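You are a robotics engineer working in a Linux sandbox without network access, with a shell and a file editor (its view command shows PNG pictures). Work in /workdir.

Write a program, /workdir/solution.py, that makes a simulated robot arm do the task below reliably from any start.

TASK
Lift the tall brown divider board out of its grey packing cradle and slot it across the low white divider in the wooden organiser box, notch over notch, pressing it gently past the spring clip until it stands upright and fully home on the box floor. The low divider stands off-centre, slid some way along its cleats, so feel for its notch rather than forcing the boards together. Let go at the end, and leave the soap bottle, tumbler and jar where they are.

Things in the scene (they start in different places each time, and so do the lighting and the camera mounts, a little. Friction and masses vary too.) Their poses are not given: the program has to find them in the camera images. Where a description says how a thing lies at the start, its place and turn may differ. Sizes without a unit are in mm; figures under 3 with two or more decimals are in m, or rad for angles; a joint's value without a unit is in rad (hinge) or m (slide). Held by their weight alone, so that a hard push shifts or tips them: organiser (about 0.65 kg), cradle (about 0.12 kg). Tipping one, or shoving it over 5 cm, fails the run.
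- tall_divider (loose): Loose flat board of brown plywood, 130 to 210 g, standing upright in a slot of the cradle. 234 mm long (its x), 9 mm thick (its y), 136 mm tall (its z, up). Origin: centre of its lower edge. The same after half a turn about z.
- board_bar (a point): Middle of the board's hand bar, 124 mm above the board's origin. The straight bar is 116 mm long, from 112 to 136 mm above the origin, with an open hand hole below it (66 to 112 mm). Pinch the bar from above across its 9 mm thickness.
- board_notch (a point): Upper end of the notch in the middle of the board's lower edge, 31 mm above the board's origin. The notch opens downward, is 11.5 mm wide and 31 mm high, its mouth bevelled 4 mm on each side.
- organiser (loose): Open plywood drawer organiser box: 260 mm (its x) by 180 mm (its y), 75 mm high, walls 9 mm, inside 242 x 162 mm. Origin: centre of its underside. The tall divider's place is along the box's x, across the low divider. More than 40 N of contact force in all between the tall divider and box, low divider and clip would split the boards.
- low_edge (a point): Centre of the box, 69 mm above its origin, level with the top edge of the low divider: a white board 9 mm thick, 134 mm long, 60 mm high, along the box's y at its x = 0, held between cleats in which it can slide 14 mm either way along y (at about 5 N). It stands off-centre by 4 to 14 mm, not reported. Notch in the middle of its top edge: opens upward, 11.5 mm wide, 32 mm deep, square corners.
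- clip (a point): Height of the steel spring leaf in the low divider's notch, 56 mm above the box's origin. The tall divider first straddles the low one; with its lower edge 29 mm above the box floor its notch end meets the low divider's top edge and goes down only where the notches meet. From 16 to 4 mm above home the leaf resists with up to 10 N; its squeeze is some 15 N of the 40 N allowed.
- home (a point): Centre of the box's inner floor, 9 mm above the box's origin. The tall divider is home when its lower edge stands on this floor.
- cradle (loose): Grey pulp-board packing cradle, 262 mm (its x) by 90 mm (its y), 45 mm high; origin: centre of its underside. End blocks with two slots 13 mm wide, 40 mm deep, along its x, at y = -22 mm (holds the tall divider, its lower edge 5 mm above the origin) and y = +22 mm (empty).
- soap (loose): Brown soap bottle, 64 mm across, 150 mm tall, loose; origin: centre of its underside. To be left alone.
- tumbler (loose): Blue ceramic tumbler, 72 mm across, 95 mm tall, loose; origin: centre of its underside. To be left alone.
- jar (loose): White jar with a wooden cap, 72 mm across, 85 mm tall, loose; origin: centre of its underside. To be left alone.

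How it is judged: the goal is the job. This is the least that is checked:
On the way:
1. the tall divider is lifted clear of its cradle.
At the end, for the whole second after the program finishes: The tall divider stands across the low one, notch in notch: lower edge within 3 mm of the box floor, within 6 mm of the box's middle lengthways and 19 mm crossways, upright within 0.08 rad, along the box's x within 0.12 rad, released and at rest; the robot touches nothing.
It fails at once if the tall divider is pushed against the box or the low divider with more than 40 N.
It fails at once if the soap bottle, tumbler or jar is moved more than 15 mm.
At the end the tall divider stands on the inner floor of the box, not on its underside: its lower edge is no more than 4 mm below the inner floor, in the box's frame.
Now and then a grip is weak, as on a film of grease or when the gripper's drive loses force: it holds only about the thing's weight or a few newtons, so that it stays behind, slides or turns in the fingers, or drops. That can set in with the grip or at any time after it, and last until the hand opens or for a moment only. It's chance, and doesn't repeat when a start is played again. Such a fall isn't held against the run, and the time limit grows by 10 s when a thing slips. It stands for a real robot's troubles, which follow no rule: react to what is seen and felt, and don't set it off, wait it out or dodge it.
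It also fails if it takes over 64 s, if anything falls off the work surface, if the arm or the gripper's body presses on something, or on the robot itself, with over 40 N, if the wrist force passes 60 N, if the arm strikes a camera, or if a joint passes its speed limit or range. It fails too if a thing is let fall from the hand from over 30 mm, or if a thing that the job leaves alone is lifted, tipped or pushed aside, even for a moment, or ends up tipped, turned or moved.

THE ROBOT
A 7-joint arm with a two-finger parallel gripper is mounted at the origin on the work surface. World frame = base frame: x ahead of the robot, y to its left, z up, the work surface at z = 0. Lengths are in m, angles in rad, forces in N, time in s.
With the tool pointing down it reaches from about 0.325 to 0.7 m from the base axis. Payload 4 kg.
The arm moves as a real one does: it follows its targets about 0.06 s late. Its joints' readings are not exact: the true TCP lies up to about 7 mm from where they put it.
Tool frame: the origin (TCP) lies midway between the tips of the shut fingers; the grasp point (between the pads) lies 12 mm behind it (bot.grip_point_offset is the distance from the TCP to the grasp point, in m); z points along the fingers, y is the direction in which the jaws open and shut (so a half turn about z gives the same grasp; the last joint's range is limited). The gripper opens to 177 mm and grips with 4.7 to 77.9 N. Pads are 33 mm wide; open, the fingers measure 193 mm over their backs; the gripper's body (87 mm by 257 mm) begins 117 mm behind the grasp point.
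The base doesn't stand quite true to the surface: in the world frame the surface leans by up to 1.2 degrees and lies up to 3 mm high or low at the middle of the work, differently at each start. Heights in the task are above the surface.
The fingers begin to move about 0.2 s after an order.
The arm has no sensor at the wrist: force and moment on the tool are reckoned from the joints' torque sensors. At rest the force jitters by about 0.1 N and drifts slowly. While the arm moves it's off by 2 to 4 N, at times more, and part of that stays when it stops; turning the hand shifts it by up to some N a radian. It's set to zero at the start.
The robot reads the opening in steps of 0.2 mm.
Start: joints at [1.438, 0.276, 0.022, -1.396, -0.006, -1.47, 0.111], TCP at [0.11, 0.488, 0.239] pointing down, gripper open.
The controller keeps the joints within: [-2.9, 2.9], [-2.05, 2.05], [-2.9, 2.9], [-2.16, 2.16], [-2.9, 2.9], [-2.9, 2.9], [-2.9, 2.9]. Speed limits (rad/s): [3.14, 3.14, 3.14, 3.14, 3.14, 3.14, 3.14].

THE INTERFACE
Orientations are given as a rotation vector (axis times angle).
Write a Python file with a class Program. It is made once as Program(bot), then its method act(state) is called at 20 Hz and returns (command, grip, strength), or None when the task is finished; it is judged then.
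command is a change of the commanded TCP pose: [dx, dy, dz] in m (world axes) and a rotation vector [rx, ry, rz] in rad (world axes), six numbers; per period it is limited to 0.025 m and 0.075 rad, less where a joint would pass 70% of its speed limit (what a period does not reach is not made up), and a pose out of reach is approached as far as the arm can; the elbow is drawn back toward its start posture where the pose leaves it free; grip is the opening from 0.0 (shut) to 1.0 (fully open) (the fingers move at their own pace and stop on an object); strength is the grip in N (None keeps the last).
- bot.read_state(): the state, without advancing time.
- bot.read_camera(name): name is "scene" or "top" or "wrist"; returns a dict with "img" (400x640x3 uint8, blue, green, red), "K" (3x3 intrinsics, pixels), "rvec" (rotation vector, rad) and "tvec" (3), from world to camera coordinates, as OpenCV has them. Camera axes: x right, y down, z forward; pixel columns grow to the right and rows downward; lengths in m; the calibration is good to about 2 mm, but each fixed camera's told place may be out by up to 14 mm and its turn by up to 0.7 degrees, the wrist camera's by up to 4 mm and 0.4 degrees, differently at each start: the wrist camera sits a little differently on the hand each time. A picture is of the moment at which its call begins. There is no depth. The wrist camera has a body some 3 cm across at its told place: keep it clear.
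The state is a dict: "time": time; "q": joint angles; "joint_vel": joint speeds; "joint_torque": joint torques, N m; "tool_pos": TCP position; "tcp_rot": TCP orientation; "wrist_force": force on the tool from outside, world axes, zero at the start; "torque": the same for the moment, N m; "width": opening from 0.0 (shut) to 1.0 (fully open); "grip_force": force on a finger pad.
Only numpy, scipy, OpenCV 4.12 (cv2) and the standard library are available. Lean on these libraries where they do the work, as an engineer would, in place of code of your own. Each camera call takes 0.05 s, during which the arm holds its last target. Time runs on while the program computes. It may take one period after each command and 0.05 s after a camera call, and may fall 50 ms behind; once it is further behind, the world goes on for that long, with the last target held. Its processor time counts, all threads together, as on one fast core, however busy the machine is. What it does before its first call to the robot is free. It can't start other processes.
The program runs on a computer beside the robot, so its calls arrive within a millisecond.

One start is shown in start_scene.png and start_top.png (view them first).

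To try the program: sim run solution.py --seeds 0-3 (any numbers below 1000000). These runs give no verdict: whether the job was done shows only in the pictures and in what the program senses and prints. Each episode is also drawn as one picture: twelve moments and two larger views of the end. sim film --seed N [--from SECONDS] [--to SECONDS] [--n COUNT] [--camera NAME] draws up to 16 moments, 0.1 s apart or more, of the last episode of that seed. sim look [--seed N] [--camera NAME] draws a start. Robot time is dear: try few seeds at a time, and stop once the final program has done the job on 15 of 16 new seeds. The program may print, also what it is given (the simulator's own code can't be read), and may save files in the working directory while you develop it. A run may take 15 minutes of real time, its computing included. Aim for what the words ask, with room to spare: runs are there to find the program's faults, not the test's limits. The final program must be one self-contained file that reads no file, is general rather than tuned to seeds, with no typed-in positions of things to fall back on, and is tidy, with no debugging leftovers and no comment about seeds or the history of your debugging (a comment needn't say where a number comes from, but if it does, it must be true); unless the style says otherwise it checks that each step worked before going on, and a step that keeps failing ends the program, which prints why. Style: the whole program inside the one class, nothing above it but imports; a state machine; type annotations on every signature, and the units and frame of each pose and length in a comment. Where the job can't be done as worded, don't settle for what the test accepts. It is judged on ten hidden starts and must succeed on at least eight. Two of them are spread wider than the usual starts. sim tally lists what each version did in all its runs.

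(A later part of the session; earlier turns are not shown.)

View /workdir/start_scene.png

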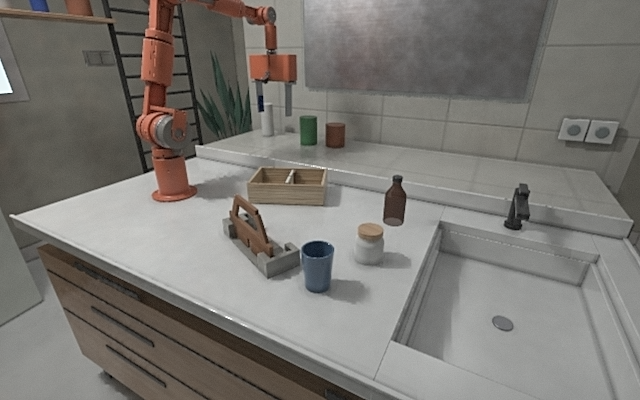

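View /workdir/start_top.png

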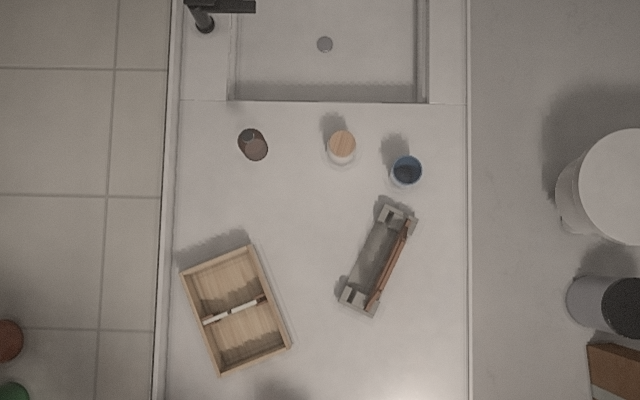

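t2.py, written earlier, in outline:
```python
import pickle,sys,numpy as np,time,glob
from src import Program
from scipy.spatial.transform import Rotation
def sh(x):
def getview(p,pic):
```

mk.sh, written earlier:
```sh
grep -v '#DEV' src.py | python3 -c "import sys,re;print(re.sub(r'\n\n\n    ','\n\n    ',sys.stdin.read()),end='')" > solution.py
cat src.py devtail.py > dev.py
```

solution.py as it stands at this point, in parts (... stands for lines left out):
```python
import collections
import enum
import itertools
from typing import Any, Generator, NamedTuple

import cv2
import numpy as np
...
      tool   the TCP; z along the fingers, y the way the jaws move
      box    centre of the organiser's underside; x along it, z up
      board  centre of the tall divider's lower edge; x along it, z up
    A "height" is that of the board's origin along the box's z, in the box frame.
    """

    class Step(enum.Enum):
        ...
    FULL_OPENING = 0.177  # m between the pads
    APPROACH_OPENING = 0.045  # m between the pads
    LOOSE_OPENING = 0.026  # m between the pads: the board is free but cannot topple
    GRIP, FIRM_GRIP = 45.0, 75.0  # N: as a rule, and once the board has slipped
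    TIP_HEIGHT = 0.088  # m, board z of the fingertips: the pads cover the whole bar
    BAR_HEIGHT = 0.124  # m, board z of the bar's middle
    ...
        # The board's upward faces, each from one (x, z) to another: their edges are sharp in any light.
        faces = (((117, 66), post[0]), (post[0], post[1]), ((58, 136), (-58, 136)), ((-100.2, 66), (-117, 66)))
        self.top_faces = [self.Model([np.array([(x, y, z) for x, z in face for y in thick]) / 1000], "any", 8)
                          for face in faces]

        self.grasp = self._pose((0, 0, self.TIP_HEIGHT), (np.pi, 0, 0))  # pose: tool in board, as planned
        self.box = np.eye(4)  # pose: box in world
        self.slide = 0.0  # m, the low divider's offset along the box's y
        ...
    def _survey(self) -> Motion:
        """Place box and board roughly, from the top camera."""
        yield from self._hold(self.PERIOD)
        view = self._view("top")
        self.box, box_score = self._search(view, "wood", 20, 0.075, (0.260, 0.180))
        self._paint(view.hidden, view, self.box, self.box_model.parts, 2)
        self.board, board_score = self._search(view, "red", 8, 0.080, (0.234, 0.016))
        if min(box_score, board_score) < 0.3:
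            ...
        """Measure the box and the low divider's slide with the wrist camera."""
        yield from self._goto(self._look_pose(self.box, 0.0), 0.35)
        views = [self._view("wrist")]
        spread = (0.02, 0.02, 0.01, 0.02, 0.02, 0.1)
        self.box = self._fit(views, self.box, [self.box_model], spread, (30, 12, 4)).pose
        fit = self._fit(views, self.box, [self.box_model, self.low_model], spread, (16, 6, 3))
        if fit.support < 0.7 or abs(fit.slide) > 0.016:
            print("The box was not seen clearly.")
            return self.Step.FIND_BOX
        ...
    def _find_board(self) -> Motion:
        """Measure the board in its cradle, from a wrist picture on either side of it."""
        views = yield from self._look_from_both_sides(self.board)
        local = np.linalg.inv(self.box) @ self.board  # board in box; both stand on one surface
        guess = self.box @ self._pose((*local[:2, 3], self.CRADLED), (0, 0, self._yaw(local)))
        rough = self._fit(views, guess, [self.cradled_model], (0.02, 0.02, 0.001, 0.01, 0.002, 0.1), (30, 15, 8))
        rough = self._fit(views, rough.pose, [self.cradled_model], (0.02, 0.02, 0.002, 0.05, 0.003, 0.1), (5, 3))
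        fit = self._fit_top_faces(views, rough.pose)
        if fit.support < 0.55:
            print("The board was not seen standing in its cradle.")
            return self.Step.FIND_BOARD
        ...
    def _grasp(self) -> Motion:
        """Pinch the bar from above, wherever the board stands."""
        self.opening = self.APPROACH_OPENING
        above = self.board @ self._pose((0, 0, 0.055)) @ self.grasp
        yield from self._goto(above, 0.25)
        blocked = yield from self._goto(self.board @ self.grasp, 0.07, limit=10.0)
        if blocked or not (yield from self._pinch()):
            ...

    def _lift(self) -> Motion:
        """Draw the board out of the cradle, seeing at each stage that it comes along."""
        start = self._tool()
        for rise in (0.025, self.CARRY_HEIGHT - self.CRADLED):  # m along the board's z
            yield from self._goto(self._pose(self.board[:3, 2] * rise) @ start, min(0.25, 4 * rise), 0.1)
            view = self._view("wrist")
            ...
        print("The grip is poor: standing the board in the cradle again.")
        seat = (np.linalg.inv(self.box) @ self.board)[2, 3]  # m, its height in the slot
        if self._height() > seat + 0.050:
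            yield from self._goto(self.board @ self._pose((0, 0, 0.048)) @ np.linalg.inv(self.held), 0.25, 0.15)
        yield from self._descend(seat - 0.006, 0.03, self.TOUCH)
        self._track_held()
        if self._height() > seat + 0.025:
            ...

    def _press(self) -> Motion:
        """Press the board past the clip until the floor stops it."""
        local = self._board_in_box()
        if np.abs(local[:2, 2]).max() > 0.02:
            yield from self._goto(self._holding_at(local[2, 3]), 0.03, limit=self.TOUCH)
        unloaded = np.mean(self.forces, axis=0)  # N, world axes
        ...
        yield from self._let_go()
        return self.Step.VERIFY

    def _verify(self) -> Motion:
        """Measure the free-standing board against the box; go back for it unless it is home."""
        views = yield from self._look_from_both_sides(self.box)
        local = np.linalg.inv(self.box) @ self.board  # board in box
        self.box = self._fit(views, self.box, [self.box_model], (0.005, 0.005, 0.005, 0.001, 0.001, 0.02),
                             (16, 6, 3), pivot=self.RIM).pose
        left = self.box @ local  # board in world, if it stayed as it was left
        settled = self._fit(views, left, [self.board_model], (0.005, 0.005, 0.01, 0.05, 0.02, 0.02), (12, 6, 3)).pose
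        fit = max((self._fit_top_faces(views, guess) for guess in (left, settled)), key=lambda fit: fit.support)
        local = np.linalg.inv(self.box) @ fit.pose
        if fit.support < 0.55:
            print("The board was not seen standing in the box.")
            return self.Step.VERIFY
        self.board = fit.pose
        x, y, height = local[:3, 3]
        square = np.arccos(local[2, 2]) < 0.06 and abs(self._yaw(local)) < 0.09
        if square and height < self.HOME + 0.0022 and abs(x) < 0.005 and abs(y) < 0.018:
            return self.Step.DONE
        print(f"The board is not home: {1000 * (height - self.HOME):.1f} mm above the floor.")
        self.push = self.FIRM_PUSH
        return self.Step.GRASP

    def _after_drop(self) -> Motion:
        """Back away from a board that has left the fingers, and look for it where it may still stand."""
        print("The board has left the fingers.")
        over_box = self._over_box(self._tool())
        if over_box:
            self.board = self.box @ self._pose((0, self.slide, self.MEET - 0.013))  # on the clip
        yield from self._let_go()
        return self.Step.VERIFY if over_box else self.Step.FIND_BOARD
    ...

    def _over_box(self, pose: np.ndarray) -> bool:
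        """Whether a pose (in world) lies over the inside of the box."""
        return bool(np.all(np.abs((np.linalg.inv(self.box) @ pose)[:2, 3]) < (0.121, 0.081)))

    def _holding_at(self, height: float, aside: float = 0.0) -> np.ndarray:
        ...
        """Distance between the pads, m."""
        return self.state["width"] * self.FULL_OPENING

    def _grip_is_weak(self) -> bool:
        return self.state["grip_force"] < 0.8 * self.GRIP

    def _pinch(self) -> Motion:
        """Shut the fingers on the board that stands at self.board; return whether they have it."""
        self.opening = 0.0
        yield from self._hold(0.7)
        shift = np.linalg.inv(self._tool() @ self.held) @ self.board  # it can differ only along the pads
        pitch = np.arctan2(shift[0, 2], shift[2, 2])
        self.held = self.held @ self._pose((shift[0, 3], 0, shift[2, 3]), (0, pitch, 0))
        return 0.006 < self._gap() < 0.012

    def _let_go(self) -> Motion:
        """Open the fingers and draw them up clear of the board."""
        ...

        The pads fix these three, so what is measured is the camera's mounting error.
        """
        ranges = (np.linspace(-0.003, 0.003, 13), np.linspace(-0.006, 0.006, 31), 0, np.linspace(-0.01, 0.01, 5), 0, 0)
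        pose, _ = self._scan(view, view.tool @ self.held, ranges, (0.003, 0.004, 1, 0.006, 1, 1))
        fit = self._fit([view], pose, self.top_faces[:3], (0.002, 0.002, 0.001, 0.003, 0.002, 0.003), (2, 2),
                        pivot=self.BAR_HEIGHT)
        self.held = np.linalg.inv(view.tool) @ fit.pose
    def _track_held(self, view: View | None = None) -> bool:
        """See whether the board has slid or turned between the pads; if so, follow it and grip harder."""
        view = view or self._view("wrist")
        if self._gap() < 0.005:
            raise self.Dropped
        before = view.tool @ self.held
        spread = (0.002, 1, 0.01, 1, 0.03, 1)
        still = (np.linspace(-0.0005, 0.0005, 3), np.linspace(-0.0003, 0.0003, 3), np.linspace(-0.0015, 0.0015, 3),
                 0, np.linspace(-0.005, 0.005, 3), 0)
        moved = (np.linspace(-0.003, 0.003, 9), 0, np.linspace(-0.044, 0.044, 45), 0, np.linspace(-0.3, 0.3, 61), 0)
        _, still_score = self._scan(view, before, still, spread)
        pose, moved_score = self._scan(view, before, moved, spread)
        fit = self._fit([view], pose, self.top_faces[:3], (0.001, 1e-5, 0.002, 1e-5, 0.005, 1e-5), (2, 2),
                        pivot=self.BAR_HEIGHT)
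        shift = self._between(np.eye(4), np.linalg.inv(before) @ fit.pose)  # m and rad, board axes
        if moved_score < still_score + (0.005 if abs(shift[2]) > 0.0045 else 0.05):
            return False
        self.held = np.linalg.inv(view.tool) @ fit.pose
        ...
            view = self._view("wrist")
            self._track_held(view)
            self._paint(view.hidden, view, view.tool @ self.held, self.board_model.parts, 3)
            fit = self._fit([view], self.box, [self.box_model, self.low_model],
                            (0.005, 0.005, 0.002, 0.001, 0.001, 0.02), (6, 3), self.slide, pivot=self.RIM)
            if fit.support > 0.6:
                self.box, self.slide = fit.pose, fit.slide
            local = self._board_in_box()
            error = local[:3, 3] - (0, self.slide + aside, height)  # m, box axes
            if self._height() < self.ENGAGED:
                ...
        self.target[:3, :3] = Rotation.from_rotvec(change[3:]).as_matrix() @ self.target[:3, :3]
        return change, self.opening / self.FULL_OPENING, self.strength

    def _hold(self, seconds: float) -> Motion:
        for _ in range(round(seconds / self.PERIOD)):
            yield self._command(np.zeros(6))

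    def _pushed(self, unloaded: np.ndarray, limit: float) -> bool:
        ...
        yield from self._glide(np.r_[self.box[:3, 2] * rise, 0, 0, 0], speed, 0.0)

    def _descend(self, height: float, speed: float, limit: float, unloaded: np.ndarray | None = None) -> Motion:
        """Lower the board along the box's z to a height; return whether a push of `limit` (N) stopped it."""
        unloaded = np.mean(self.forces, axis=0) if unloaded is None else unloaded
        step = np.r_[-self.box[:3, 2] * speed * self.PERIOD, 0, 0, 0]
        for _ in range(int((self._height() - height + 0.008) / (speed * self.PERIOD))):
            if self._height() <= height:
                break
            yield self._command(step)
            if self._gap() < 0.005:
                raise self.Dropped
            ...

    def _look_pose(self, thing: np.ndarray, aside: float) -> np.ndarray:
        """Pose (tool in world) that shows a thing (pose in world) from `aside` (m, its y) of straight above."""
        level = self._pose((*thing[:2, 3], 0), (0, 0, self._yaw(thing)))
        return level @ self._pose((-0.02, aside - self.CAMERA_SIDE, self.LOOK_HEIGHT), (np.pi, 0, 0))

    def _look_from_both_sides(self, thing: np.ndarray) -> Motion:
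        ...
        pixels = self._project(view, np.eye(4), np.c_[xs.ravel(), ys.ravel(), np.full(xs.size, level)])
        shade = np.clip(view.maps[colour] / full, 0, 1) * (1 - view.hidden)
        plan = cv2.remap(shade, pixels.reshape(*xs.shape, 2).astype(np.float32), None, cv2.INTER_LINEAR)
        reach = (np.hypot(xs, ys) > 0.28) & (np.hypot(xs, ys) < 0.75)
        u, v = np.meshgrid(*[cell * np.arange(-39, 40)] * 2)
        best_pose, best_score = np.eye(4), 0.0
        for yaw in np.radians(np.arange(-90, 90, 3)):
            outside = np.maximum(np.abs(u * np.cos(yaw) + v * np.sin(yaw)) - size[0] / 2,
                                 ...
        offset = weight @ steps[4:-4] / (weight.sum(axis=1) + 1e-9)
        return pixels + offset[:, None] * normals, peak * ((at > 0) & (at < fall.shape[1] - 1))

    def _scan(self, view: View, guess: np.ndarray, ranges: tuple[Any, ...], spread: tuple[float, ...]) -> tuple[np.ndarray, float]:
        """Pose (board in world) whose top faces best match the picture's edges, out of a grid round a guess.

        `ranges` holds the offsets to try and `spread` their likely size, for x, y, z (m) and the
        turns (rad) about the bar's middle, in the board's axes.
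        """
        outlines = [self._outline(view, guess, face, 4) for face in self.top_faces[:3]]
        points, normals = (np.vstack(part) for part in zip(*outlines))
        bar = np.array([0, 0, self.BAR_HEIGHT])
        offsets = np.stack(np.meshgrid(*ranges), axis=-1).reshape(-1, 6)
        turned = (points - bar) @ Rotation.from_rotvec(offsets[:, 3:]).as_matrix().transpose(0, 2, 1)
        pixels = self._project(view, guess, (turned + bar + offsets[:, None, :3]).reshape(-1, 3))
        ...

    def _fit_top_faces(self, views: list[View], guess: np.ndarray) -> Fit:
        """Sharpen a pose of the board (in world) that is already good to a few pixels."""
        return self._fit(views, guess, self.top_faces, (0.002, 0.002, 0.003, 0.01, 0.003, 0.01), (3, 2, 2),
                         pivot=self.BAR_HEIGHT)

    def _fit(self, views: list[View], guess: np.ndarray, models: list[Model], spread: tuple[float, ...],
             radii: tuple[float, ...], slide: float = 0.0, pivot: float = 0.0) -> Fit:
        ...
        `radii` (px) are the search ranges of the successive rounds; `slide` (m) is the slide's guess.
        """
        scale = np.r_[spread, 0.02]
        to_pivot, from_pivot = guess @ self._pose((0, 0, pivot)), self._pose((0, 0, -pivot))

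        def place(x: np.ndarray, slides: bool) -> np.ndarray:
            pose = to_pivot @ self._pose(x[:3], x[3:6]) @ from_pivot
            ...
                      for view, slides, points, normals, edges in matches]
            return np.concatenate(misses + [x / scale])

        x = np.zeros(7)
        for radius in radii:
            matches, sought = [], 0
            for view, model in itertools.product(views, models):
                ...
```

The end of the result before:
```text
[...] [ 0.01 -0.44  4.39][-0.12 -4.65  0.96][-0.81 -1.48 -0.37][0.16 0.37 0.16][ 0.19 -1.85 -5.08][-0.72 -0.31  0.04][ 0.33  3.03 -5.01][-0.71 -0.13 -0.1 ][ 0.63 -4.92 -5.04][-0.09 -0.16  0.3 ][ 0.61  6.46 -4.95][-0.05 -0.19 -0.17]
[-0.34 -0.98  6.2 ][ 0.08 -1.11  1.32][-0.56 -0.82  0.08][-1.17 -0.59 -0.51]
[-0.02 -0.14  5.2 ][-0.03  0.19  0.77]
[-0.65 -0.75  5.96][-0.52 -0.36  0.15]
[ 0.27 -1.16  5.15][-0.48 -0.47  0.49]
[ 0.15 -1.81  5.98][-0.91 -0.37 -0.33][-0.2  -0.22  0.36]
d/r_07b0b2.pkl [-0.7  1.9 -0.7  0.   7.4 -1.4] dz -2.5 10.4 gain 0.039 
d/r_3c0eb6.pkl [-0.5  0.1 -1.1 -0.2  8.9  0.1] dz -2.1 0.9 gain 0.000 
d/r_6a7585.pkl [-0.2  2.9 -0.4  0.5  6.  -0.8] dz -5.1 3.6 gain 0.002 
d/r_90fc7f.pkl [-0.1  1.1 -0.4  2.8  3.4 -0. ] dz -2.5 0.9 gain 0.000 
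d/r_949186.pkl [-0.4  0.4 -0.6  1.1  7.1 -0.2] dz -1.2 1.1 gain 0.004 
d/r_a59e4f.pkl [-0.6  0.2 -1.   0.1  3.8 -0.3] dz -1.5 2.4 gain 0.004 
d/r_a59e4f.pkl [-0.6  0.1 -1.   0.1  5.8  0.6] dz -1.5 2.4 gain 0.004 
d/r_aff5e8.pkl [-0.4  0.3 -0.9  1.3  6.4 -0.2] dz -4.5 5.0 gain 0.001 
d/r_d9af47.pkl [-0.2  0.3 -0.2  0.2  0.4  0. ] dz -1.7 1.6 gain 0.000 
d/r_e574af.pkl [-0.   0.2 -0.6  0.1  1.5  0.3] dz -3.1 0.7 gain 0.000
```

```bash
cd /workdir; cat > t11.py <<'E'
from t2 import *
import cv2
h=sys.argv[1]
p=Program(None);log,pics,notes=pickle.load(open(f'd/r_{h}.pkl','rb'));out=[]
for t,i,n in notes:
    if n[0]=='align':p.box=n[1];sl=n[2]
    if n[0]=='verify':
        views=[getview(p,pics[i-1]),getview(p,pics[i])]
        bj=p._fit(views,p.box,[p.box_model],(.005,)*3+(.001,.001,.02),(16,6,3),pivot=.075).pose
        ft=p._fit_top_faces(views,bj@p._pose((0,sl-.0005,.009),(-.007,0,0)));print(sh(np.linalg.inv(bj)@ft.pose),ft.support,sl)
        for v in views:
            I=cv2.resize(np.clip(v.maps['any']*1.5,0,255).astype('u1'),None,fx=4,fy=4,interpolation=cv2.INTER_CUBIC)
            for T,c in((bj@n[1],(0,0,255)),(ft.pose,(0,255,0))):
              for m in p.top_faces:
                for q in p._project(v,T,p._outline(v,T,m)[0]):cv2.circle(I,tuple(np.round(q*4+1.5).astype(int)),1,c,-1)
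            c=int(p._project(v,T,np.array([[0,0,.1]]))[0,0]*4);out.append(I[100:1200,c-200:c+200])
cv2.imwrite('m.png',np.hstack(out))
E
python3 t11.py 6a7585
```

View /workdir/m.png

```text
[ 0.2  4.1  9.6 -0.2 -7.8 -0.7] 0.8228346456692913 0.005400186598745125
```

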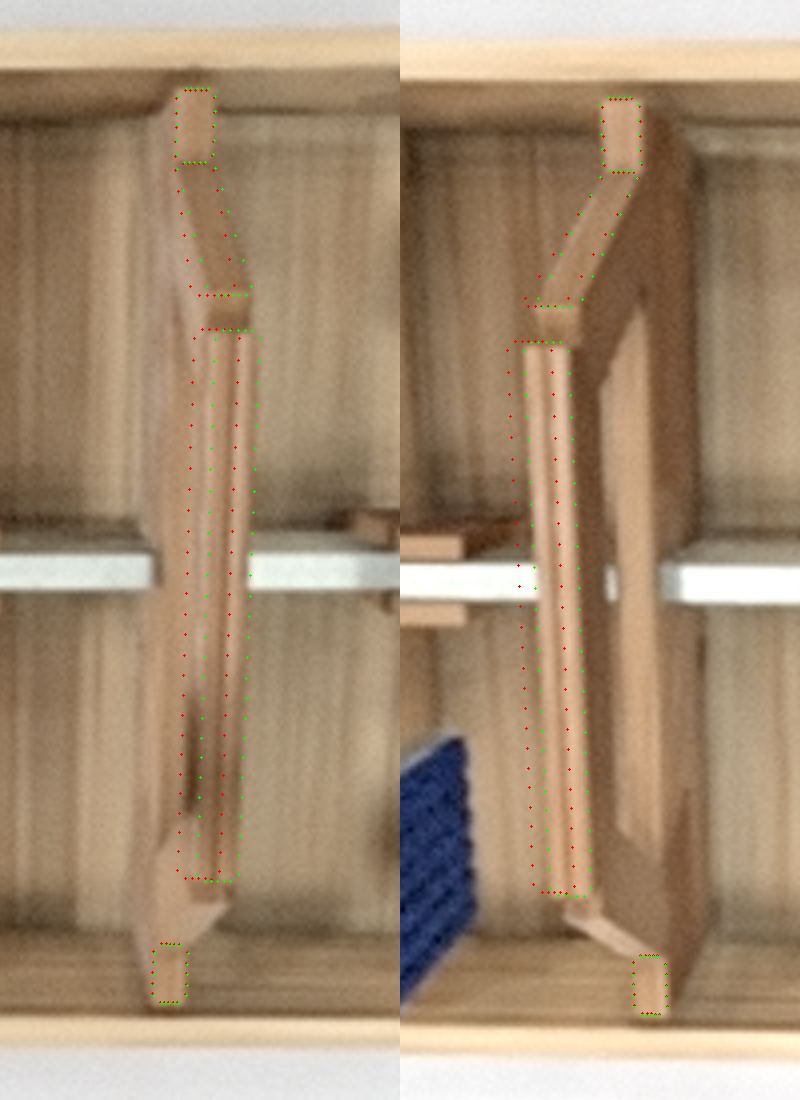

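```bash
cd /workdir; python3 - <<'E'
s=open('src.py').read()
def rep(a,b,n=1):
    global s
    assert s.count(a)>=1,a
    s=s.replace(a,b)
def between(a,b,new):
    global s
    i=s.index(a);j=s.index(b,i);s=s[:i]+new+s[j:]
between("    def _verify","    def _after_drop",'''    def _verify(self) -> Motion:
        """Measure the free-standing board against the box; go back for it unless it is home."""
        views = yield from self._look_from_both_sides(self.box)
        spread = (0.005, 0.005, 0.005, 0.001, 0.001, 0.02)  # m and rad, box axes
        self.box = self._fit(views, self.box, [self.box_model], spread, (16, 6, 3), pivot=self.RIM).pose
        # Poses (board in world) to start from: as it was left, by its colour, and home.
        spread = (0.005, 0.005, 0.01, 0.05, 0.02, 0.02)  # m and rad, board axes
        guesses = (self.board, self._fit(views, self.board, [self.board_model], spread, (12, 6, 3)).pose,
                   self.box @ self._pose((0, self.slide, self.HOME)))
        fit = max((self._fit_top_faces(views, guess) for guess in guesses), key=operator.attrgetter("support"))
        local = np.linalg.inv(self.box) @ fit.pose  # pose: board in box
        self.note("verify", local, fit.support)  #DEV
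        if fit.support < 0.55:
            print("The board was not seen standing in the box.")
            return self.Step.VERIFY
        self.board = fit.pose
        x, y, gap = local[:3, 3] - (0, 0, self.HOME)  # m, box axes, from the middle of the floor
        lean, turn = np.arccos(local[2, 2]), abs(self._yaw(local))  # rad, against the box's z and x
        print(f"The board stands {1000 * gap:.1f} mm above the floor, {1000 * x:.1f} mm along and "
              f"{1000 * y:.1f} mm across, leaning {lean:.3f} rad and turned {turn:.3f} rad.")
        if gap < 0.0022 and abs(x) < 0.005 and abs(y) < 0.018 and lean < 0.06 and turn < 0.09:
            return self.Step.DONE
        self.push = self.FIRM_PUSH
        return self.Step.GRASP

''')
rep("import itertools\n","import itertools\nimport operator\n")
rep('''    A "height" is that of the board's origin along the box's z, in the box frame.
''','''    A "height" is that of the board's origin along the box's z, in the box frame; a small length
    added to one is a margin along the same axis.
''')
rep('''        view = self._view("top")
''','''        view = self._view("top")
        # Level (m, world z) and size (m, own x and y) of each thing as seen from above.
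''')
rep("        spread = (0.02, 0.02, 0.01, 0.02, 0.02, 0.1)\n","        spread = (0.02, 0.02, 0.01, 0.02, 0.02, 0.1)  # m and rad, box axes\n")
rep("abs(fit.slide) > 0.016:","abs(fit.slide) > 0.016:  # m, box y: more than the cleats allow")
rep('''# board in box; both stand on one surface
        guess = self.box @ self._pose((*local[:2, 3], self.CRADLED), (0, 0, self._yaw(local)))
        rough = self._fit(views, guess, [self.cradled_model], (0.02, 0.02, 0.001, 0.01, 0.002, 0.1), (30, 15, 8))
        rough = self._fit(views, rough.pose, [self.cradled_model], (0.02, 0.02, 0.002, 0.05, 0.003, 0.1), (5, 3))
        fit = self._fit_top_faces(views, rough.pose)
''','''# pose: board in box; both stand on one surface
        guess = self.box @ self._pose((*local[:2, 3], self.CRADLED), (0, 0, self._yaw(local)))  # pose, in world
        for spread, radii in (((0.02, 0.02, 0.001, 0.01, 0.002, 0.1), (30, 15, 8)),  # m and rad, board axes; px
                              ((0.02, 0.02, 0.002, 0.05, 0.003, 0.1), (5, 3))):
            guess = self._fit(views, guess, [self.cradled_model], spread, radii).pose
        fit = self._fit_top_faces(views, guess)
''')
rep("self._pose((0, 0, 0.055)) @ self.grasp\n","self._pose((0, 0, 0.055)) @ self.grasp  # pose: tool in world, tips over the bar\n")
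rep("        start = self._tool()\n","        start = self._tool()  # pose: tool in world\n")
rep('''            yield from self._goto(self.board @ self._pose((0, 0, 0.048)) @ np.linalg.inv(self.held), 0.25, 0.15)
''','''            over_slot = self.board @ self._pose((0, 0, 0.048))  # pose: board in world
            yield from self._goto(over_slot @ np.linalg.inv(self.held), 0.25, 0.15)
''')
rep('''        local = self._board_in_box()
        if np.abs(local[:2, 2]).max() > 0.02:
''','''        local = self._board_in_box()  # pose: board in box
        if np.abs(local[:2, 2]).max() > 0.02:  # rad: stand it upright first
''')
rep("self.MEET - 0.013))  # on the clip","self.MEET - 0.013))  # if it fell onto the clip")
rep("< (0.121, 0.081)))","< (0.121, 0.081)))  # m, box x and y")
rep('''    def _grip_is_weak(self) -> bool:
''','''    def _grip_is_weak(self) -> bool:
        """Whether the pads press with clearly less than the force asked of them."""
''')
rep("< 0.8 * self.GRIP","< 0.8 * self.GRIP")
rep("Whether the pads press with clearly less than the force asked of them.","Whether the pads press with clearly less than the usual force.")
rep("@ self.board  # it can differ only along the pads","@ self.board  # pose: board in its former hold")
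rep("        pitch = np.arctan2(shift[0, 2], shift[2, 2])\n","        pitch = np.arctan2(shift[0, 2], shift[2, 2])  # rad, about the board's y; the pads fix y, roll and yaw\n")
rep("        return 0.006 < self._gap() < 0.012\n","        return self.EMPTY_GAP < self._gap() < 0.012  # m: one board's thickness\n")
rep("self._gap() < 0.005","self._gap() < self.EMPTY_GAP")
rep("    GRIP, FIRM_GRIP","    EMPTY_GAP = 0.005  # m between the pads: any less and they hold nothing\n    GRIP, FIRM_GRIP")
rep('''        ranges = (np.linspace(-0.003, 0.003, 13), np''','''        # Ranges and spreads: m and rad, board axes.
        ranges = (np.linspace(-0.003, 0.003, 13), np''')
rep('''        before = view.tool @ self.held
''','''        before = view.tool @ self.held  # pose: board in world, if it has not slipped
        # Ranges and spreads: m and rad, board axes.
''')
rep('''        if moved_score < still_score +''','''        # Sliding along the line of sight changes the picture least, so it needs the least evidence.
        if moved_score < still_score +''')
rep('''            fit = self._fit([view], self.box, [self.box_model, self.low_model],
                            (0.005, 0.005, 0.002, 0.001, 0.001, 0.02), (6, 3), self.slide, pivot=self.RIM)
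''','''            spread = (0.005, 0.005, 0.002, 0.001, 0.001, 0.02)  # m and rad, box axes
            fit = self._fit([view], self.box, [self.box_model, self.low_model], spread, (6, 3), self.slide, self.RIM)
''')
rep("            local = self._board_in_box()\n","            local = self._board_in_box()  # pose: board in box\n")
rep('''    def _hold(self, seconds: float) -> Motion:
''','''    def _hold(self, seconds: float) -> Motion:
        """Keep the target where it is."""
''')
rep('''return whether a push of `limit` (N) stopped it."""
''','''return whether a push of `limit` (N) stopped it.

        `speed` is in m/s; `unloaded` (N, world axes) is the force with no contact, by default the present one.
        """
''')
rep("speed * self.PERIOD, 0, 0, 0]\n","speed * self.PERIOD, 0, 0, 0]  # m and rad, world axes\n")
rep("(0, 0, self._yaw(thing)))\n","(0, 0, self._yaw(thing)))  # pose: the thing, level, in world\n")
rep("        bar = np.array([0, 0, self.BAR_HEIGHT])\n","        bar = np.array([0, 0, self.BAR_HEIGHT])  # m, board frame\n")
rep('''    def _scan(self, view: View, guess: np.ndarray, ranges: tuple[Any, ...], spread: tuple[float, ...]) -> tuple[np.ndarray, float]:
        """Pose (board in world) whose top faces best match the picture's edges, out of a grid round a guess.
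''','''    def _scan(self, view: View, guess: np.ndarray, ranges: tuple[Any, ...],
              spread: tuple[float, ...]) -> tuple[np.ndarray, float]:
        """The pose (board in world) on a grid round a guess that best matches the picture, and its score.
''')
rep('''        return self._fit(views, guess, self.top_faces, (0.002, 0.002, 0.003, 0.01, 0.003, 0.01), (3, 2, 2),
                         pivot=self.BAR_HEIGHT)
''','''        spread = (0.002, 0.002, 0.003, 0.01, 0.003, 0.01)  # m and rad, board axes
        return self._fit(views, guess, self.top_faces, spread, (3, 2, 2), pivot=self.BAR_HEIGHT)
''')
rep('''                          for face in faces]
''','''                          for face in faces]
        self.held_faces = self.top_faces[:3]  # the hand hides the last one
''')
rep("self.top_faces[:3], ","self.held_faces, ");rep("in self.top_faces[:3]]","in self.held_faces]")
rep("from_pivot = guess @ self._pose((0, 0, pivot)), self._pose((0, 0, -pivot))\n","from_pivot = guess @ self._pose((0, 0, pivot)), self._pose((0, 0, -pivot))\n")
rep("        x = np.zeros(7)\n","        x = np.zeros(7)  # shift (m) and turn (rad) from the guess in its own axes, and change of slide (m)\n")
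rep("        reach = (np.hypot(xs, ys) > 0.28) & (np.hypot(xs, ys) < 0.75)\n","        reach = (np.hypot(xs, ys) > 0.28) & (np.hypot(xs, ys) < 0.75)  # m from the base's axis\n")
rep("np.arange(-39, 40)] * 2)\n","np.arange(-39, 40)] * 2)  # m, world axes, from the rectangle's centre\n")
open('src.py','w').write(s)
E
sh mk.sh; awk 'length>120' solution.py; cat solution.py
```

```text
                    if radius <= 3 and model.colour != "any":  # colour tells which edge it is, but brightness is the sharper
import collections
import enum
import itertools
import operator
from typing import Any, Generator, NamedTuple

import cv2
import numpy as np
from scipy.optimize import least_squares
from scipy.spatial.transform import Rotation


class Program:
    """Slots the tall divider across the low one: found by sight, seated by feel.

    Units are m, rad, N and s unless a comment says mm or px. A pose is a 4x4 matrix; "A in B"
    maps coordinates of frame A to frame B. The frames:
      world  the robot's base
      tool   the TCP; z along the fingers, y the way the jaws move
      box    centre of the organiser's underside; x along it, z up
      board  centre of the tall divider's lower edge; x along it, z up
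    A "height" is that of the board's origin along the box's z, in the box frame; a small length
    added to one is a margin along the same axis.
    """

    class Step(enum.Enum):
        SURVEY = enum.auto()
        FIND_BOX = enum.auto()
        FIND_BOARD = enum.auto()
        GRASP = enum.auto()
        LIFT = enum.auto()
        PUT_BACK = enum.auto()
        CARRY = enum.auto()
        STRADDLE = enum.auto()
        FEEL = enum.auto()
        PRESS = enum.auto()
        REGRIP = enum.auto()
        RELEASE = enum.auto()
        VERIFY = enum.auto()
        DONE = enum.auto()

    class Failure(Exception):
        """The job cannot go on; the message says why."""

    class Dropped(Exception):
        """The board has left the fingers."""

    class View(NamedTuple):
        intrinsics: np.ndarray  # 3x3, px
        extrinsics: np.ndarray  # pose: world in camera
        tool: np.ndarray  # pose: tool in world when the picture was taken
        maps: dict[str, np.ndarray]  # colour name -> image that is high on that colour; "any" is the picture
        hidden: np.ndarray  # mask of the pixels to leave out, such as those of the hand

    class Model(NamedTuple):
        parts: list[np.ndarray]  # corners of convex pieces, m, in the thing's own frame
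        colour: str  # the map in which the thing stands out
        contrast: float  # least step in that map that counts as its edge
        slides: bool = False  # shifted along y by the low divider's slide

    class Fit(NamedTuple):
        pose: np.ndarray  # the thing in the views' world
        slide: float  # m, the low divider's offset along the box's y
        support: float  # share of the model's outline that lies on edges in the pictures

    # Change of the tool's pose (m and rad, world axes), opening (0 to 1), grip (N).
    Command = tuple[np.ndarray, float, float]
    # Yields one command a period; a state's handler returns the next Step.
    Motion = Generator[Command, None, Any]

    PERIOD = 0.05  # s
    MAX_VISITS = {Step.FEEL: 12, Step.REGRIP: 5}  # entries allowed per state
    DEFAULT_VISITS = 4

    FULL_OPENING = 0.177  # m between the pads
    APPROACH_OPENING = 0.045  # m between the pads
    LOOSE_OPENING = 0.026  # m between the pads: the board is free but cannot topple
    EMPTY_GAP = 0.005  # m between the pads: any less and they hold nothing
    GRIP, FIRM_GRIP = 45.0, 75.0  # N: as a rule, and once the board has slipped
    TIP_HEIGHT = 0.088  # m, board z of the fingertips: the pads cover the whole bar
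    BAR_HEIGHT = 0.124  # m, board z of the bar's middle
    LOOK_HEIGHT = 0.22  # m, world z of the TCP when the wrist camera looks at a thing
    CAMERA_SIDE = 0.016  # m, tool y: the wrist camera sits this far to one side

    # Heights of the board's origin, m, box frame.
    CRADLED = 0.005  # standing in the cradle
    HOME = 0.009  # on the box floor
    MEET = 0.038  # its notch end on the low divider's top edge
    RIM = 0.075  # level with the box walls
    CARRY_HEIGHT = 0.170  # clear of the soap bottle
    ENGAGED = 0.031  # below this the notches are surely in one another

    # m along the box's y from where the notch is seen, in the order in which they are felt.
    PROBES = (0.0, 0.0016, -0.0016, 0.0032, -0.0032, 0.0048, -0.0048)
    TOUCH = 5.0  # N along the box's z that count as contact
    PUSH, FIRM_PUSH = 12.5, 15.5  # N along the box's z at which pressing stops: at first, and on a retry

    def __init__(self, bot: Any) -> None:
        self.bot = bot

        # Shapes, mm, each in its own frame (the low divider in the box's).
        cuboid, thick = self._cuboid, (-4.5, 4.5)
        post = ((100.2, 66), (65.3, 127.5), (46.5, 116.8), (75, 66))  # (x, z) round a slanted post
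        handle = [np.array([(side * x, y, z) for x, z in post for y in thick]) / 1000 for side in (-1, 1)]
        handle.append(cuboid((-58, 58), thick, (112, 136)))
        self.box_model = self.Model([cuboid((-130, 130), (-90, 90), (0, 75))], "wood", 6)
        self.low_model = self.Model([cuboid(thick, (side * 5.75, side * 67), (69,)) for side in (-1, 1)],
                                    "white", 10, slides=True)
        self.board_model = self.Model(handle + [cuboid((-117, 117), thick, (0, 66))], "red", 2.5)
        self.cradled_model = self.Model(
            handle + [cuboid((-117, 117), thick, (40, 66)), cuboid((-85, 85), thick, (0, 66))], "red", 2.5)
        # The board's upward faces, each from one (x, z) to another: their edges are sharp in any light.
        faces = (((117, 66), post[0]), (post[0], post[1]), ((58, 136), (-58, 136)), ((-100.2, 66), (-117, 66)))
        self.top_faces = [self.Model([np.array([(x, y, z) for x, z in face for y in thick]) / 1000], "any", 8)
                          for face in faces]
        self.held_faces = self.top_faces[:3]  # the hand hides the last one

        self.grasp = self._pose((0, 0, self.TIP_HEIGHT), (np.pi, 0, 0))  # pose: tool in board, as planned
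        self.box = np.eye(4)  # pose: box in world
        self.slide = 0.0  # m, the low divider's offset along the box's y
        self.board = np.eye(4)  # pose: board in world, where it last stood
        self.held = np.linalg.inv(self.grasp)  # pose: board in tool, as the wrist camera sees it
        self.probe = 0  # index into PROBES

        self.state: dict[str, Any] = {}
        self.target: np.ndarray | None = None  # pose: commanded tool in world
        self.bias = np.zeros(6)  # m and rad, world axes: the tool's reading less its target, at rest
        self.rests = 0  # how often the bias has been sampled
        self.forces: collections.deque[np.ndarray] = collections.deque(maxlen=8)  # N, world axes
        self.opening = self.FULL_OPENING  # m between the pads
        self.strength = self.GRIP  # N
        self.push = self.PUSH  # N
        self.step = self.Step.SURVEY
        self.machine = self._run()

    def act(self, state: dict[str, Any]) -> Command | None:
        self.state = state
        self.forces.append(np.asarray(state["wrist_force"]))
        if self.target is None:
            self.target = self._tool()
        return next(self.machine, None)

    # ---------------------------------------------------------------- state machine

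    def _run(self) -> Motion:
        """Run each state's handler, which checks its own work and names the next state."""
        visits: collections.Counter[Program.Step] = collections.Counter()
        try:
            while self.step is not self.Step.DONE:
                visits[self.step] += 1
                if visits[self.step] > self.MAX_VISITS.get(self.step, self.DEFAULT_VISITS):
                    raise self.Failure("this step keeps failing")
                try:
                    self.step = yield from getattr(self, "_" + self.step.name.lower())()
                except self.Dropped:
                    self.step = yield from self._after_drop()
            print("The tall divider is home.")
        except self.Failure as failure:
            print(f"Gave up in {self.step.name}: {failure}.")

    def _survey(self) -> Motion:
        """Place box and board roughly, from the top camera."""
        yield from self._hold(self.PERIOD)
        view = self._view("top")
        # Level (m, world z) and size (m, own x and y) of each thing as seen from above.
        self.box, box_score = self._search(view, "wood", 20, 0.075, (0.260, 0.180))
        self._paint(view.hidden, view, self.box, self.box_model.parts, 2)
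        self.board, board_score = self._search(view, "red", 8, 0.080, (0.234, 0.016))
        if min(box_score, board_score) < 0.3:
            print("The top camera does not show both box and board.")
            return self.Step.SURVEY
        return self.Step.FIND_BOX

    def _find_box(self) -> Motion:
        """Measure the box and the low divider's slide with the wrist camera."""
        yield from self._goto(self._look_pose(self.box, 0.0), 0.35)
        views = [self._view("wrist")]
        spread = (0.02, 0.02, 0.01, 0.02, 0.02, 0.1)  # m and rad, box axes
        self.box = self._fit(views, self.box, [self.box_model], spread, (30, 12, 4)).pose
        fit = self._fit(views, self.box, [self.box_model, self.low_model], spread, (16, 6, 3))
        if fit.support < 0.7 or abs(fit.slide) > 0.016:  # m, box y: more than the cleats allow
            print("The box was not seen clearly.")
            return self.Step.FIND_BOX
        self.box, self.slide = fit.pose, fit.slide
        return self.Step.FIND_BOARD

    def _find_board(self) -> Motion:
        """Measure the board in its cradle, from a wrist picture on either side of it."""
        views = yield from self._look_from_both_sides(self.board)
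        local = np.linalg.inv(self.box) @ self.board  # pose: board in box; both stand on one surface
        guess = self.box @ self._pose((*local[:2, 3], self.CRADLED), (0, 0, self._yaw(local)))  # pose, in world
        for spread, radii in (((0.02, 0.02, 0.001, 0.01, 0.002, 0.1), (30, 15, 8)),  # m and rad, board axes; px
                              ((0.02, 0.02, 0.002, 0.05, 0.003, 0.1), (5, 3))):
            guess = self._fit(views, guess, [self.cradled_model], spread, radii).pose
        fit = self._fit_top_faces(views, guess)
        if fit.support < 0.55:
            print("The board was not seen standing in its cradle.")
            return self.Step.FIND_BOARD
        self.board = fit.pose
        return self.Step.GRASP

    def _grasp(self) -> Motion:
        """Pinch the bar from above, wherever the board stands."""
        self.opening = self.APPROACH_OPENING
        above = self.board @ self._pose((0, 0, 0.055)) @ self.grasp  # pose: tool in world, tips over the bar
        yield from self._goto(above, 0.25)
        blocked = yield from self._goto(self.board @ self.grasp, 0.07, limit=10.0)
        if blocked or not (yield from self._pinch()):
            print("The fingers missed the bar.")
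            self.opening = self.APPROACH_OPENING
            yield from self._hold(0.5)
            yield from self._goto(above, 0.1, 0.0)
            return self.Step.VERIFY if self._over_box(self.board) else self.Step.FIND_BOARD
        if self._over_box(self.board):
            self._track_held()
            return self.Step.PRESS
        self._calibrate_held(self._view("wrist"))
        self.board = self._tool() @ self.held
        return self.Step.LIFT

    def _lift(self) -> Motion:
        """Draw the board out of the cradle, seeing at each stage that it comes along."""
        start = self._tool()  # pose: tool in world
        for rise in (0.025, self.CARRY_HEIGHT - self.CRADLED):  # m along the board's z
            yield from self._goto(self._pose(self.board[:3, 2] * rise) @ start, min(0.25, 4 * rise), 0.1)
            view = self._view("wrist")
            if self._track_held(view) or self._grip_is_weak():
                return self.Step.PUT_BACK
        self._calibrate_held(view)
        return self.Step.CARRY

    def _put_back(self) -> Motion:
        """Stand a poorly held board in its slot again and let go, for a fresh grasp."""
        print("The grip is poor: standing the board in the cradle again.")
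        seat = (np.linalg.inv(self.box) @ self.board)[2, 3]  # m, its height in the slot
        if self._height() > seat + 0.050:
            over_slot = self.board @ self._pose((0, 0, 0.048))  # pose: board in world
            yield from self._goto(over_slot @ np.linalg.inv(self.held), 0.25, 0.15)
        yield from self._descend(seat - 0.006, 0.03, self.TOUCH)
        self._track_held()
        if self._height() > seat + 0.025:
            print("The board missed the slot: taking it to the box as it is.")
            yield from self._raise(self.CARRY_HEIGHT - self._height(), 0.2)
            return self.Step.CARRY
        yield from self._let_go()
        return self.Step.FIND_BOARD

    def _carry(self) -> Motion:
        """Bring the board over the low divider's notch, just above the box walls."""
        yield from self._goto(self._holding_at(self.CARRY_HEIGHT), 0.3, 0.1)
        self._track_held()
        yield from self._goto(self._holding_at(self.RIM + 0.015), 0.2, 0.25)
        return self.Step.STRADDLE

    def _straddle(self) -> Motion:
        """Lower the board between the end walls until its notch straddles the low divider."""
        yield from self._align(self.RIM + 0.010, 0.0, 0.0015)
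        blocked = yield from self._descend(self.RIM - 0.016, 0.02, self.TOUCH)
        if not blocked:
            blocked = yield from self._descend(self.MEET + 0.008, 0.03, self.TOUCH + 1)
        yield from self._hold(0.2)
        self._track_held()
        if self._height() > self.MEET + 0.017:
            print("The board caught on its way into the box.")
            yield from self._raise(self.RIM + 0.012 - self._height(), 0.08)
            return self.Step.STRADDLE
        return self.Step.FEEL

    def _feel(self) -> Motion:
        """Touch down lightly; if the low divider's top edge is in the way, try a little to one side."""
        if self._height() < self.ENGAGED:
            return self.Step.PRESS
        if self.probe >= len(self.PROBES):
            raise self.Failure("the low divider's notch was not felt near where it is seen")
        yield from self._align(self.MEET + 0.005, self.PROBES[self.probe], 0.0006)
        blocked = yield from self._descend(self.ENGAGED - 0.004, 0.012, self.TOUCH)
        slipped = self._track_held()
        if self._height() < self.ENGAGED:
            return self.Step.PRESS
        if blocked:  # on the top edge, which tells the height better than the camera does
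            self.held = self.held @ self._pose((0, 0, self.MEET - self._height()))
        self.probe += 1
        return self.Step.REGRIP if slipped or self._grip_is_weak() else self.Step.FEEL

    def _press(self) -> Motion:
        """Press the board past the clip until the floor stops it."""
        local = self._board_in_box()  # pose: board in box
        if np.abs(local[:2, 2]).max() > 0.02:  # rad: stand it upright first
            yield from self._goto(self._holding_at(local[2, 3]), 0.03, limit=self.TOUCH)
        unloaded = np.mean(self.forces, axis=0)  # N, world axes
< truncated lines 292-507 >
...._strain()[:3]) > 0.008:
            self.bias += self._strain()  # part of the move was out of reach, and is not made up
        elif settle >= 0.25:  # joint friction leaves the arm a little short each time, so take the average
            self.rests += 1
            self.bias += self._strain() / min(self.rests, 4)
        return False

    def _raise(self, rise: float, speed: float) -> Motion:
        """Move the target by `rise` (m) along the box's z, at about `speed` (m/s)."""
        yield from self._glide(np.r_[self.box[:3, 2] * rise, 0, 0, 0], speed, 0.0)

    def _descend(self, height: float, speed: float, limit: float, unloaded: np.ndarray | None = None) -> Motion:
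        """Lower the board along the box's z to a height; return whether a push of `limit` (N) stopped it.

        `speed` is in m/s; `unloaded` (N, world axes) is the force with no contact, by default the present one.
        """
        unloaded = np.mean(self.forces, axis=0) if unloaded is None else unloaded
        step = np.r_[-self.box[:3, 2] * speed * self.PERIOD, 0, 0, 0]  # m and rad, world axes
        for _ in range(int((self._height() - height + 0.008) / (speed * self.PERIOD))):
            if self._height() <= height:
                break
            yield self._command(step)
            if self._gap() < self.EMPTY_GAP:
                raise self.Dropped
            if self._pushed(unloaded, limit):
                yield from self._stop_short()
                return True
        return False

    def _look_pose(self, thing: np.ndarray, aside: float) -> np.ndarray:
        """Pose (tool in world) that shows a thing (pose in world) from `aside` (m, its y) of straight above."""
        level = self._pose((*thing[:2, 3], 0), (0, 0, self._yaw(thing)))  # pose: the thing, level, in world
        return level @ self._pose((-0.02, aside - self.CAMERA_SIDE, self.LOOK_HEIGHT), (np.pi, 0, 0))

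    def _look_from_both_sides(self, thing: np.ndarray) -> Motion:
        """Return wrist views from either side of a thing (pose in world), the nearer side first."""
        self.opening = self.FULL_OPENING
        near = np.copysign(0.07, (np.linalg.inv(thing) @ self._tool())[1, 3])  # m, the thing's y
        views = []
        for aside in (near, -near):
            yield from self._goto(self._look_pose(thing, aside), 0.35)
            views.append(self._view("wrist"))
        return views

    # ---------------------------------------------------------------- geometry

    @staticmethod
    def _pose(position: Any, rotvec: Any = (0, 0, 0)) -> np.ndarray:
        """Pose from a position (m) and a rotation vector (rad)."""
        pose = np.eye(4)
        pose[:3, :3] = cv2.Rodrigues(np.array(rotvec, float).ravel())[0]
        pose[:3, 3] = np.ravel(position)
        return pose

    @staticmethod
    def _between(start: np.ndarray, end: np.ndarray) -> np.ndarray:
        """Shift (m) and rotation vector (rad) from one pose to another, in their parent's axes."""
        turn = Rotation.from_matrix(end[:3, :3] @ start[:3, :3].T)
        return np.r_[end[:3, 3] - start[:3, 3], turn.as_rotvec()]

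    @staticmethod
    def _yaw(pose: np.ndarray) -> float:
        """Heading (rad) of a pose's x about its parent's z."""
        return float(np.arctan2(pose[1, 0], pose[0, 0]))

    @staticmethod
    def _cuboid(xs: tuple[float, ...], ys: tuple[float, ...], zs: tuple[float, ...]) -> np.ndarray:
        """Corners (m) of a cuboid given by its bounds in mm."""
        return np.array(list(itertools.product(xs, ys, zs))) / 1000

    # ---------------------------------------------------------------- vision

    def _view(self, camera: str) -> View:
        """Take a picture, balance it on the neutral counter and split it into colour maps."""
        self.state = self.bot.read_state()
        shot = self.bot.read_camera(camera)
        image = shot["img"].astype(np.float32)
        columns = slice(160, 480, 4) if camera == "top" else slice(0, None, 4)  # px, mostly counter
        sample = image[:300:4, columns].reshape(-1, 3) + 1
        tint = sample / sample[:, 1:2]
        colourful = np.abs(tint - np.median(tint, axis=0)).sum(axis=1)
        image /= np.median(tint[colourful <= np.median(colourful)], axis=0)
        blue, green, red = cv2.split(cv2.GaussianBlur(image, (0, 0), 0.7))
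        maps = {"wood": red - blue, "red": red - green - 0.35 * (green - blue), "white": blue, "any": image}
        view = self.View(np.array(shot["K"]), self._pose(shot["tvec"], shot["rvec"]), self._tool(), maps,
                         np.zeros(blue.shape, np.uint8))
        if camera == "wrist":
            half = self._gap() * 500  # mm, tool y of a pad; the fingers below are in mm, tool frame
            fingers = [np.vstack([self._cuboid((-15, 15), (side * half, side * (half + 8)), (0,)),
                                  self._cuboid((-20, 20), (side * half, side * (half + 25)), (-120,))])
                       for side in (-1, 1)]
            self._paint(view.hidden, view, view.tool, fingers, 8)
            view.hidden[308:] = 1  # px: the rows filled by the gripper's body
        return view

    @staticmethod
    def _project(view: View, pose: np.ndarray, points: np.ndarray) -> np.ndarray:
        """Pixels of points (m, in a thing's frame), given the thing's pose in the view's world."""
        matrix = view.intrinsics @ (view.extrinsics @ pose)[:3]
        scaled = points @ matrix[:, :3].T + matrix[:, 3]
        return scaled[:, :2] / scaled[:, 2:]

    def _paint(self, mask: np.ndarray, view: View, pose: np.ndarray, parts: list[np.ndarray], margin: int) -> None:
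        """Mark in a mask the pixels that convex parts cover, with a margin (px)."""
        for part in parts:
            hull = cv2.convexHull(np.round(self._project(view, pose, part)).astype(np.int32))
            cv2.fillConvexPoly(mask, hull, 1)
            cv2.polylines(mask, [hull], True, 1, 2 * margin)

    def _search(self, view: View, colour: str, full: float, level: float,
                size: tuple[float, float]) -> tuple[np.ndarray, float]:
        """Find within reach a rectangle of a colour, of `size` (m), lying at world z `level` (m).

        `full` is the map's value that counts as wholly that colour. Returns the pose (in world,
        on the surface) and a score up to 1.
        """
        cell = 0.005  # m; the plan below is in world x and y
        xs, ys = np.meshgrid(np.arange(0.05, 0.95, cell), np.arange(-0.6, 0.6, cell))
        pixels = self._project(view, np.eye(4), np.c_[xs.ravel(), ys.ravel(), np.full(xs.size, level)])
        shade = np.clip(view.maps[colour] / full, 0, 1) * (1 - view.hidden)
        plan = cv2.remap(shade, pixels.reshape(*xs.shape, 2).astype(np.float32), None, cv2.INTER_LINEAR)
        reach = (np.hypot(xs, ys) > 0.28) & (np.hypot(xs, ys) < 0.75)  # m from the base's axis
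        u, v = np.meshgrid(*[cell * np.arange(-39, 40)] * 2)  # m, world axes, from the rectangle's centre
        best_pose, best_score = np.eye(4), 0.0
        for yaw in np.radians(np.arange(-90, 90, 3)):
            outside = np.maximum(np.abs(u * np.cos(yaw) + v * np.sin(yaw)) - size[0] / 2,
                                 np.abs(v * np.cos(yaw) - u * np.sin(yaw)) - size[1] / 2)
            inner, ring = outside < 0, (outside > 0.008) & (outside < 0.028)
            score = cv2.filter2D(plan, -1, (inner / inner.sum() - ring / ring.sum()).astype(np.float32)) * reach
            peak = np.unravel_index(score.argmax(), score.shape)
            if score[peak] > best_score:
                best_pose, best_score = self._pose((xs[peak], ys[peak], 0), (0, 0, yaw)), float(score[peak])
        return best_pose, best_score

    def _outline(self, view: View, pose: np.ndarray, model: Model,
                 per_edge: int | None = None) -> tuple[np.ndarray, np.ndarray]:
        """Points (m, own frame) on a model's visible silhouette, and their outward normals in the picture."""
        points, normals, hulls = [], [], []
        for part in model.parts:
            corners = self._project(view, pose, part).astype(np.float32)
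            hull = cv2.convexHull(corners, returnPoints=False).ravel()
            hulls.append(corners[hull])
            for i, j in zip(hull, np.roll(hull, -1)):
                du, dv = corners[j] - corners[i]
                length = np.hypot(du, dv)  # px
                if length >= 5:
                    t = np.linspace(2 / length, 1 - 2 / length, per_edge or max(5, int(length / 5)))
                    points.append(part[i] + np.outer(t, part[j] - part[i]))
                    normals.append(np.tile((dv / length, -du / length), (len(t), 1)))
        if not points:
            return np.empty((0, 3)), np.empty((0, 2))
        points, normals = np.vstack(points), np.vstack(normals)
        pixels = self._project(view, pose, points)
        free = cv2.remap(view.hidden, pixels[None].astype(np.float32), None, cv2.INTER_NEAREST, borderValue=1)[0] == 0
        for step in (0.3, 2.5):  # px outward: an edge of one part may lie over or right beside another
            free &= [all(cv2.pointPolygonTest(hull, beside, False) < 0 for hull in hulls)
                     for beside in (pixels + step * normals).tolist()]
        return points[free], normals[free]

    @staticmethod
    def _edges(image: np.ndarray, pixels: np.ndarray, normals: np.ndarray,
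               radius: float) -> tuple[np.ndarray, np.ndarray]:
        """Place (px) and size of the strongest edge within `radius` (px) along each normal.

        In a colour map that is the steepest outward fall; in a colour picture, any change.
        """
        steps = np.arange(-radius - 1, radius + 1.01, 0.25)
        rays = pixels[:, None] + steps[:, None] * normals[:, None]
        along = (normals[:, ::-1] * (1, -1))[:, None]
        profile = np.mean([cv2.remap(image, (rays + k * along).astype(np.float32), None, cv2.INTER_LINEAR,
                                     borderMode=cv2.BORDER_REPLICATE) for k in (-1, 0, 1)], axis=0)
        fall = profile[:, :-8] - profile[:, 8:]
        if image.ndim == 3:
            fall = np.linalg.norm(fall, axis=2)
        at, peak = fall.argmax(axis=1), fall.max(axis=1)
        near_peak = np.abs(np.arange(fall.shape[1]) - at[:, None]) <= 6
        weight = np.clip(fall - 0.6 * peak[:, None], 0, None) * near_peak
        offset = weight @ steps[4:-4] / (weight.sum(axis=1) + 1e-9)
        return pixels + offset[:, None] * normals, peak * ((at > 0) & (at < fall.shape[1] - 1))

    def _scan(self, view: View, guess: np.ndarray, ranges: tuple[Any, ...],
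              spread: tuple[float, ...]) -> tuple[np.ndarray, float]:
        """The pose (board in world) on a grid round a guess that best matches the picture, and its score.

        `ranges` holds the offsets to try and `spread` their likely size, for x, y, z (m) and the
        turns (rad) about the bar's middle, in the board's axes.
        """
        outlines = [self._outline(view, guess, face, 4) for face in self.held_faces]
        points, normals = (np.vstack(part) for part in zip(*outlines))
        bar = np.array([0, 0, self.BAR_HEIGHT])  # m, board frame
        offsets = np.stack(np.meshgrid(*ranges), axis=-1).reshape(-1, 6)
        turned = (points - bar) @ Rotation.from_rotvec(offsets[:, 3:]).as_matrix().transpose(0, 2, 1)
        pixels = self._project(view, guess, (turned + bar + offsets[:, None, :3]).reshape(-1, 3))
        pixels = pixels.reshape(len(offsets), -1, 2).astype(np.float32)
        across, down = (cv2.remap(np.linalg.norm(cv2.Sobel(view.maps["any"], -1, *order), axis=2), pixels, None,
                                  cv2.INTER_LINEAR) for order in ((1, 0), (0, 1)))
        strength = np.where(np.abs(normals[:, 0]) > 0.7, across, down)
        score = (strength / (strength + 80)).mean(axis=1) - 0.02 * np.log1p(((offsets / spread) ** 2).sum(axis=1))
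        best = offsets[score.argmax()]
        return guess @ self._pose(bar + best[:3], best[3:]) @ self._pose(-bar), float(score.max())

    def _fit_top_faces(self, views: list[View], guess: np.ndarray) -> Fit:
        """Sharpen a pose of the board (in world) that is already good to a few pixels."""
        spread = (0.002, 0.002, 0.003, 0.01, 0.003, 0.01)  # m and rad, board axes
        return self._fit(views, guess, self.top_faces, spread, (3, 2, 2), pivot=self.BAR_HEIGHT)

    def _fit(self, views: list[View], guess: np.ndarray, models: list[Model], spread: tuple[float, ...],
             radii: tuple[float, ...], slide: float = 0.0, pivot: float = 0.0) -> Fit:
        """Refine a pose (thing in the views' world) until the models' outlines lie on the pictures' edges.

        `spread` is how far the guess may be out (m and rad, own axes, turning about own z = `pivot`, m);
        `radii` (px) are the search ranges of the successive rounds; `slide` (m) is the slide's guess.
        """
        scale = np.r_[spread, 0.02]
        to_pivot, from_pivot = guess @ self._pose((0, 0, pivot)), self._pose((0, 0, -pivot))

        def place(x: np.ndarray, slides: bool) -> np.ndarray:
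            pose = to_pivot @ self._pose(x[:3], x[3:6]) @ from_pivot
            return pose @ self._pose((0, slide + x[6], 0)) if slides else pose

        def residuals(x: np.ndarray) -> np.ndarray:
            misses = [((self._project(view, place(x, slides), points) - edges) * normals).sum(axis=1)
                      for view, slides, points, normals, edges in matches]
            return np.concatenate(misses + [x / scale])

        x = np.zeros(7)  # shift (m) and turn (rad) from the guess in its own axes, and change of slide (m)
        for radius in radii:
            matches, sought = [], 0
            for view, model in itertools.product(views, models):
                pose = place(x, model.slides)
                points, normals = self._outline(view, pose, model)
                if len(points):
                    pixels = self._project(view, pose, points)
                    edges, contrast = self._edges(view.maps[model.colour], pixels, normals, radius)
                    found = contrast > model.contrast
                    if radius <= 3 and model.colour != "any":  # colour tells which edge it is, but brightness is the sharper
                        sharp, change = self._edges(view.maps["any"], edges, normals, 2)
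                        better = (change > 20) & (np.linalg.norm(sharp - edges, axis=1) < 1.2)
                        edges[better] = sharp[better]
                    matches.append((view, model.slides, points[found], normals[found], edges[found]))
                    sought += len(points)
            x = least_squares(residuals, x, loss="soft_l1", f_scale=max(0.3, radius / 10), x_scale=scale,
                              max_nfev=10).x
        support = np.sum(np.abs(residuals(x)[:-len(x)]) < 1) / max(sought, 1)
        return self.Fit(place(x, False), slide + x[6], float(support))
```

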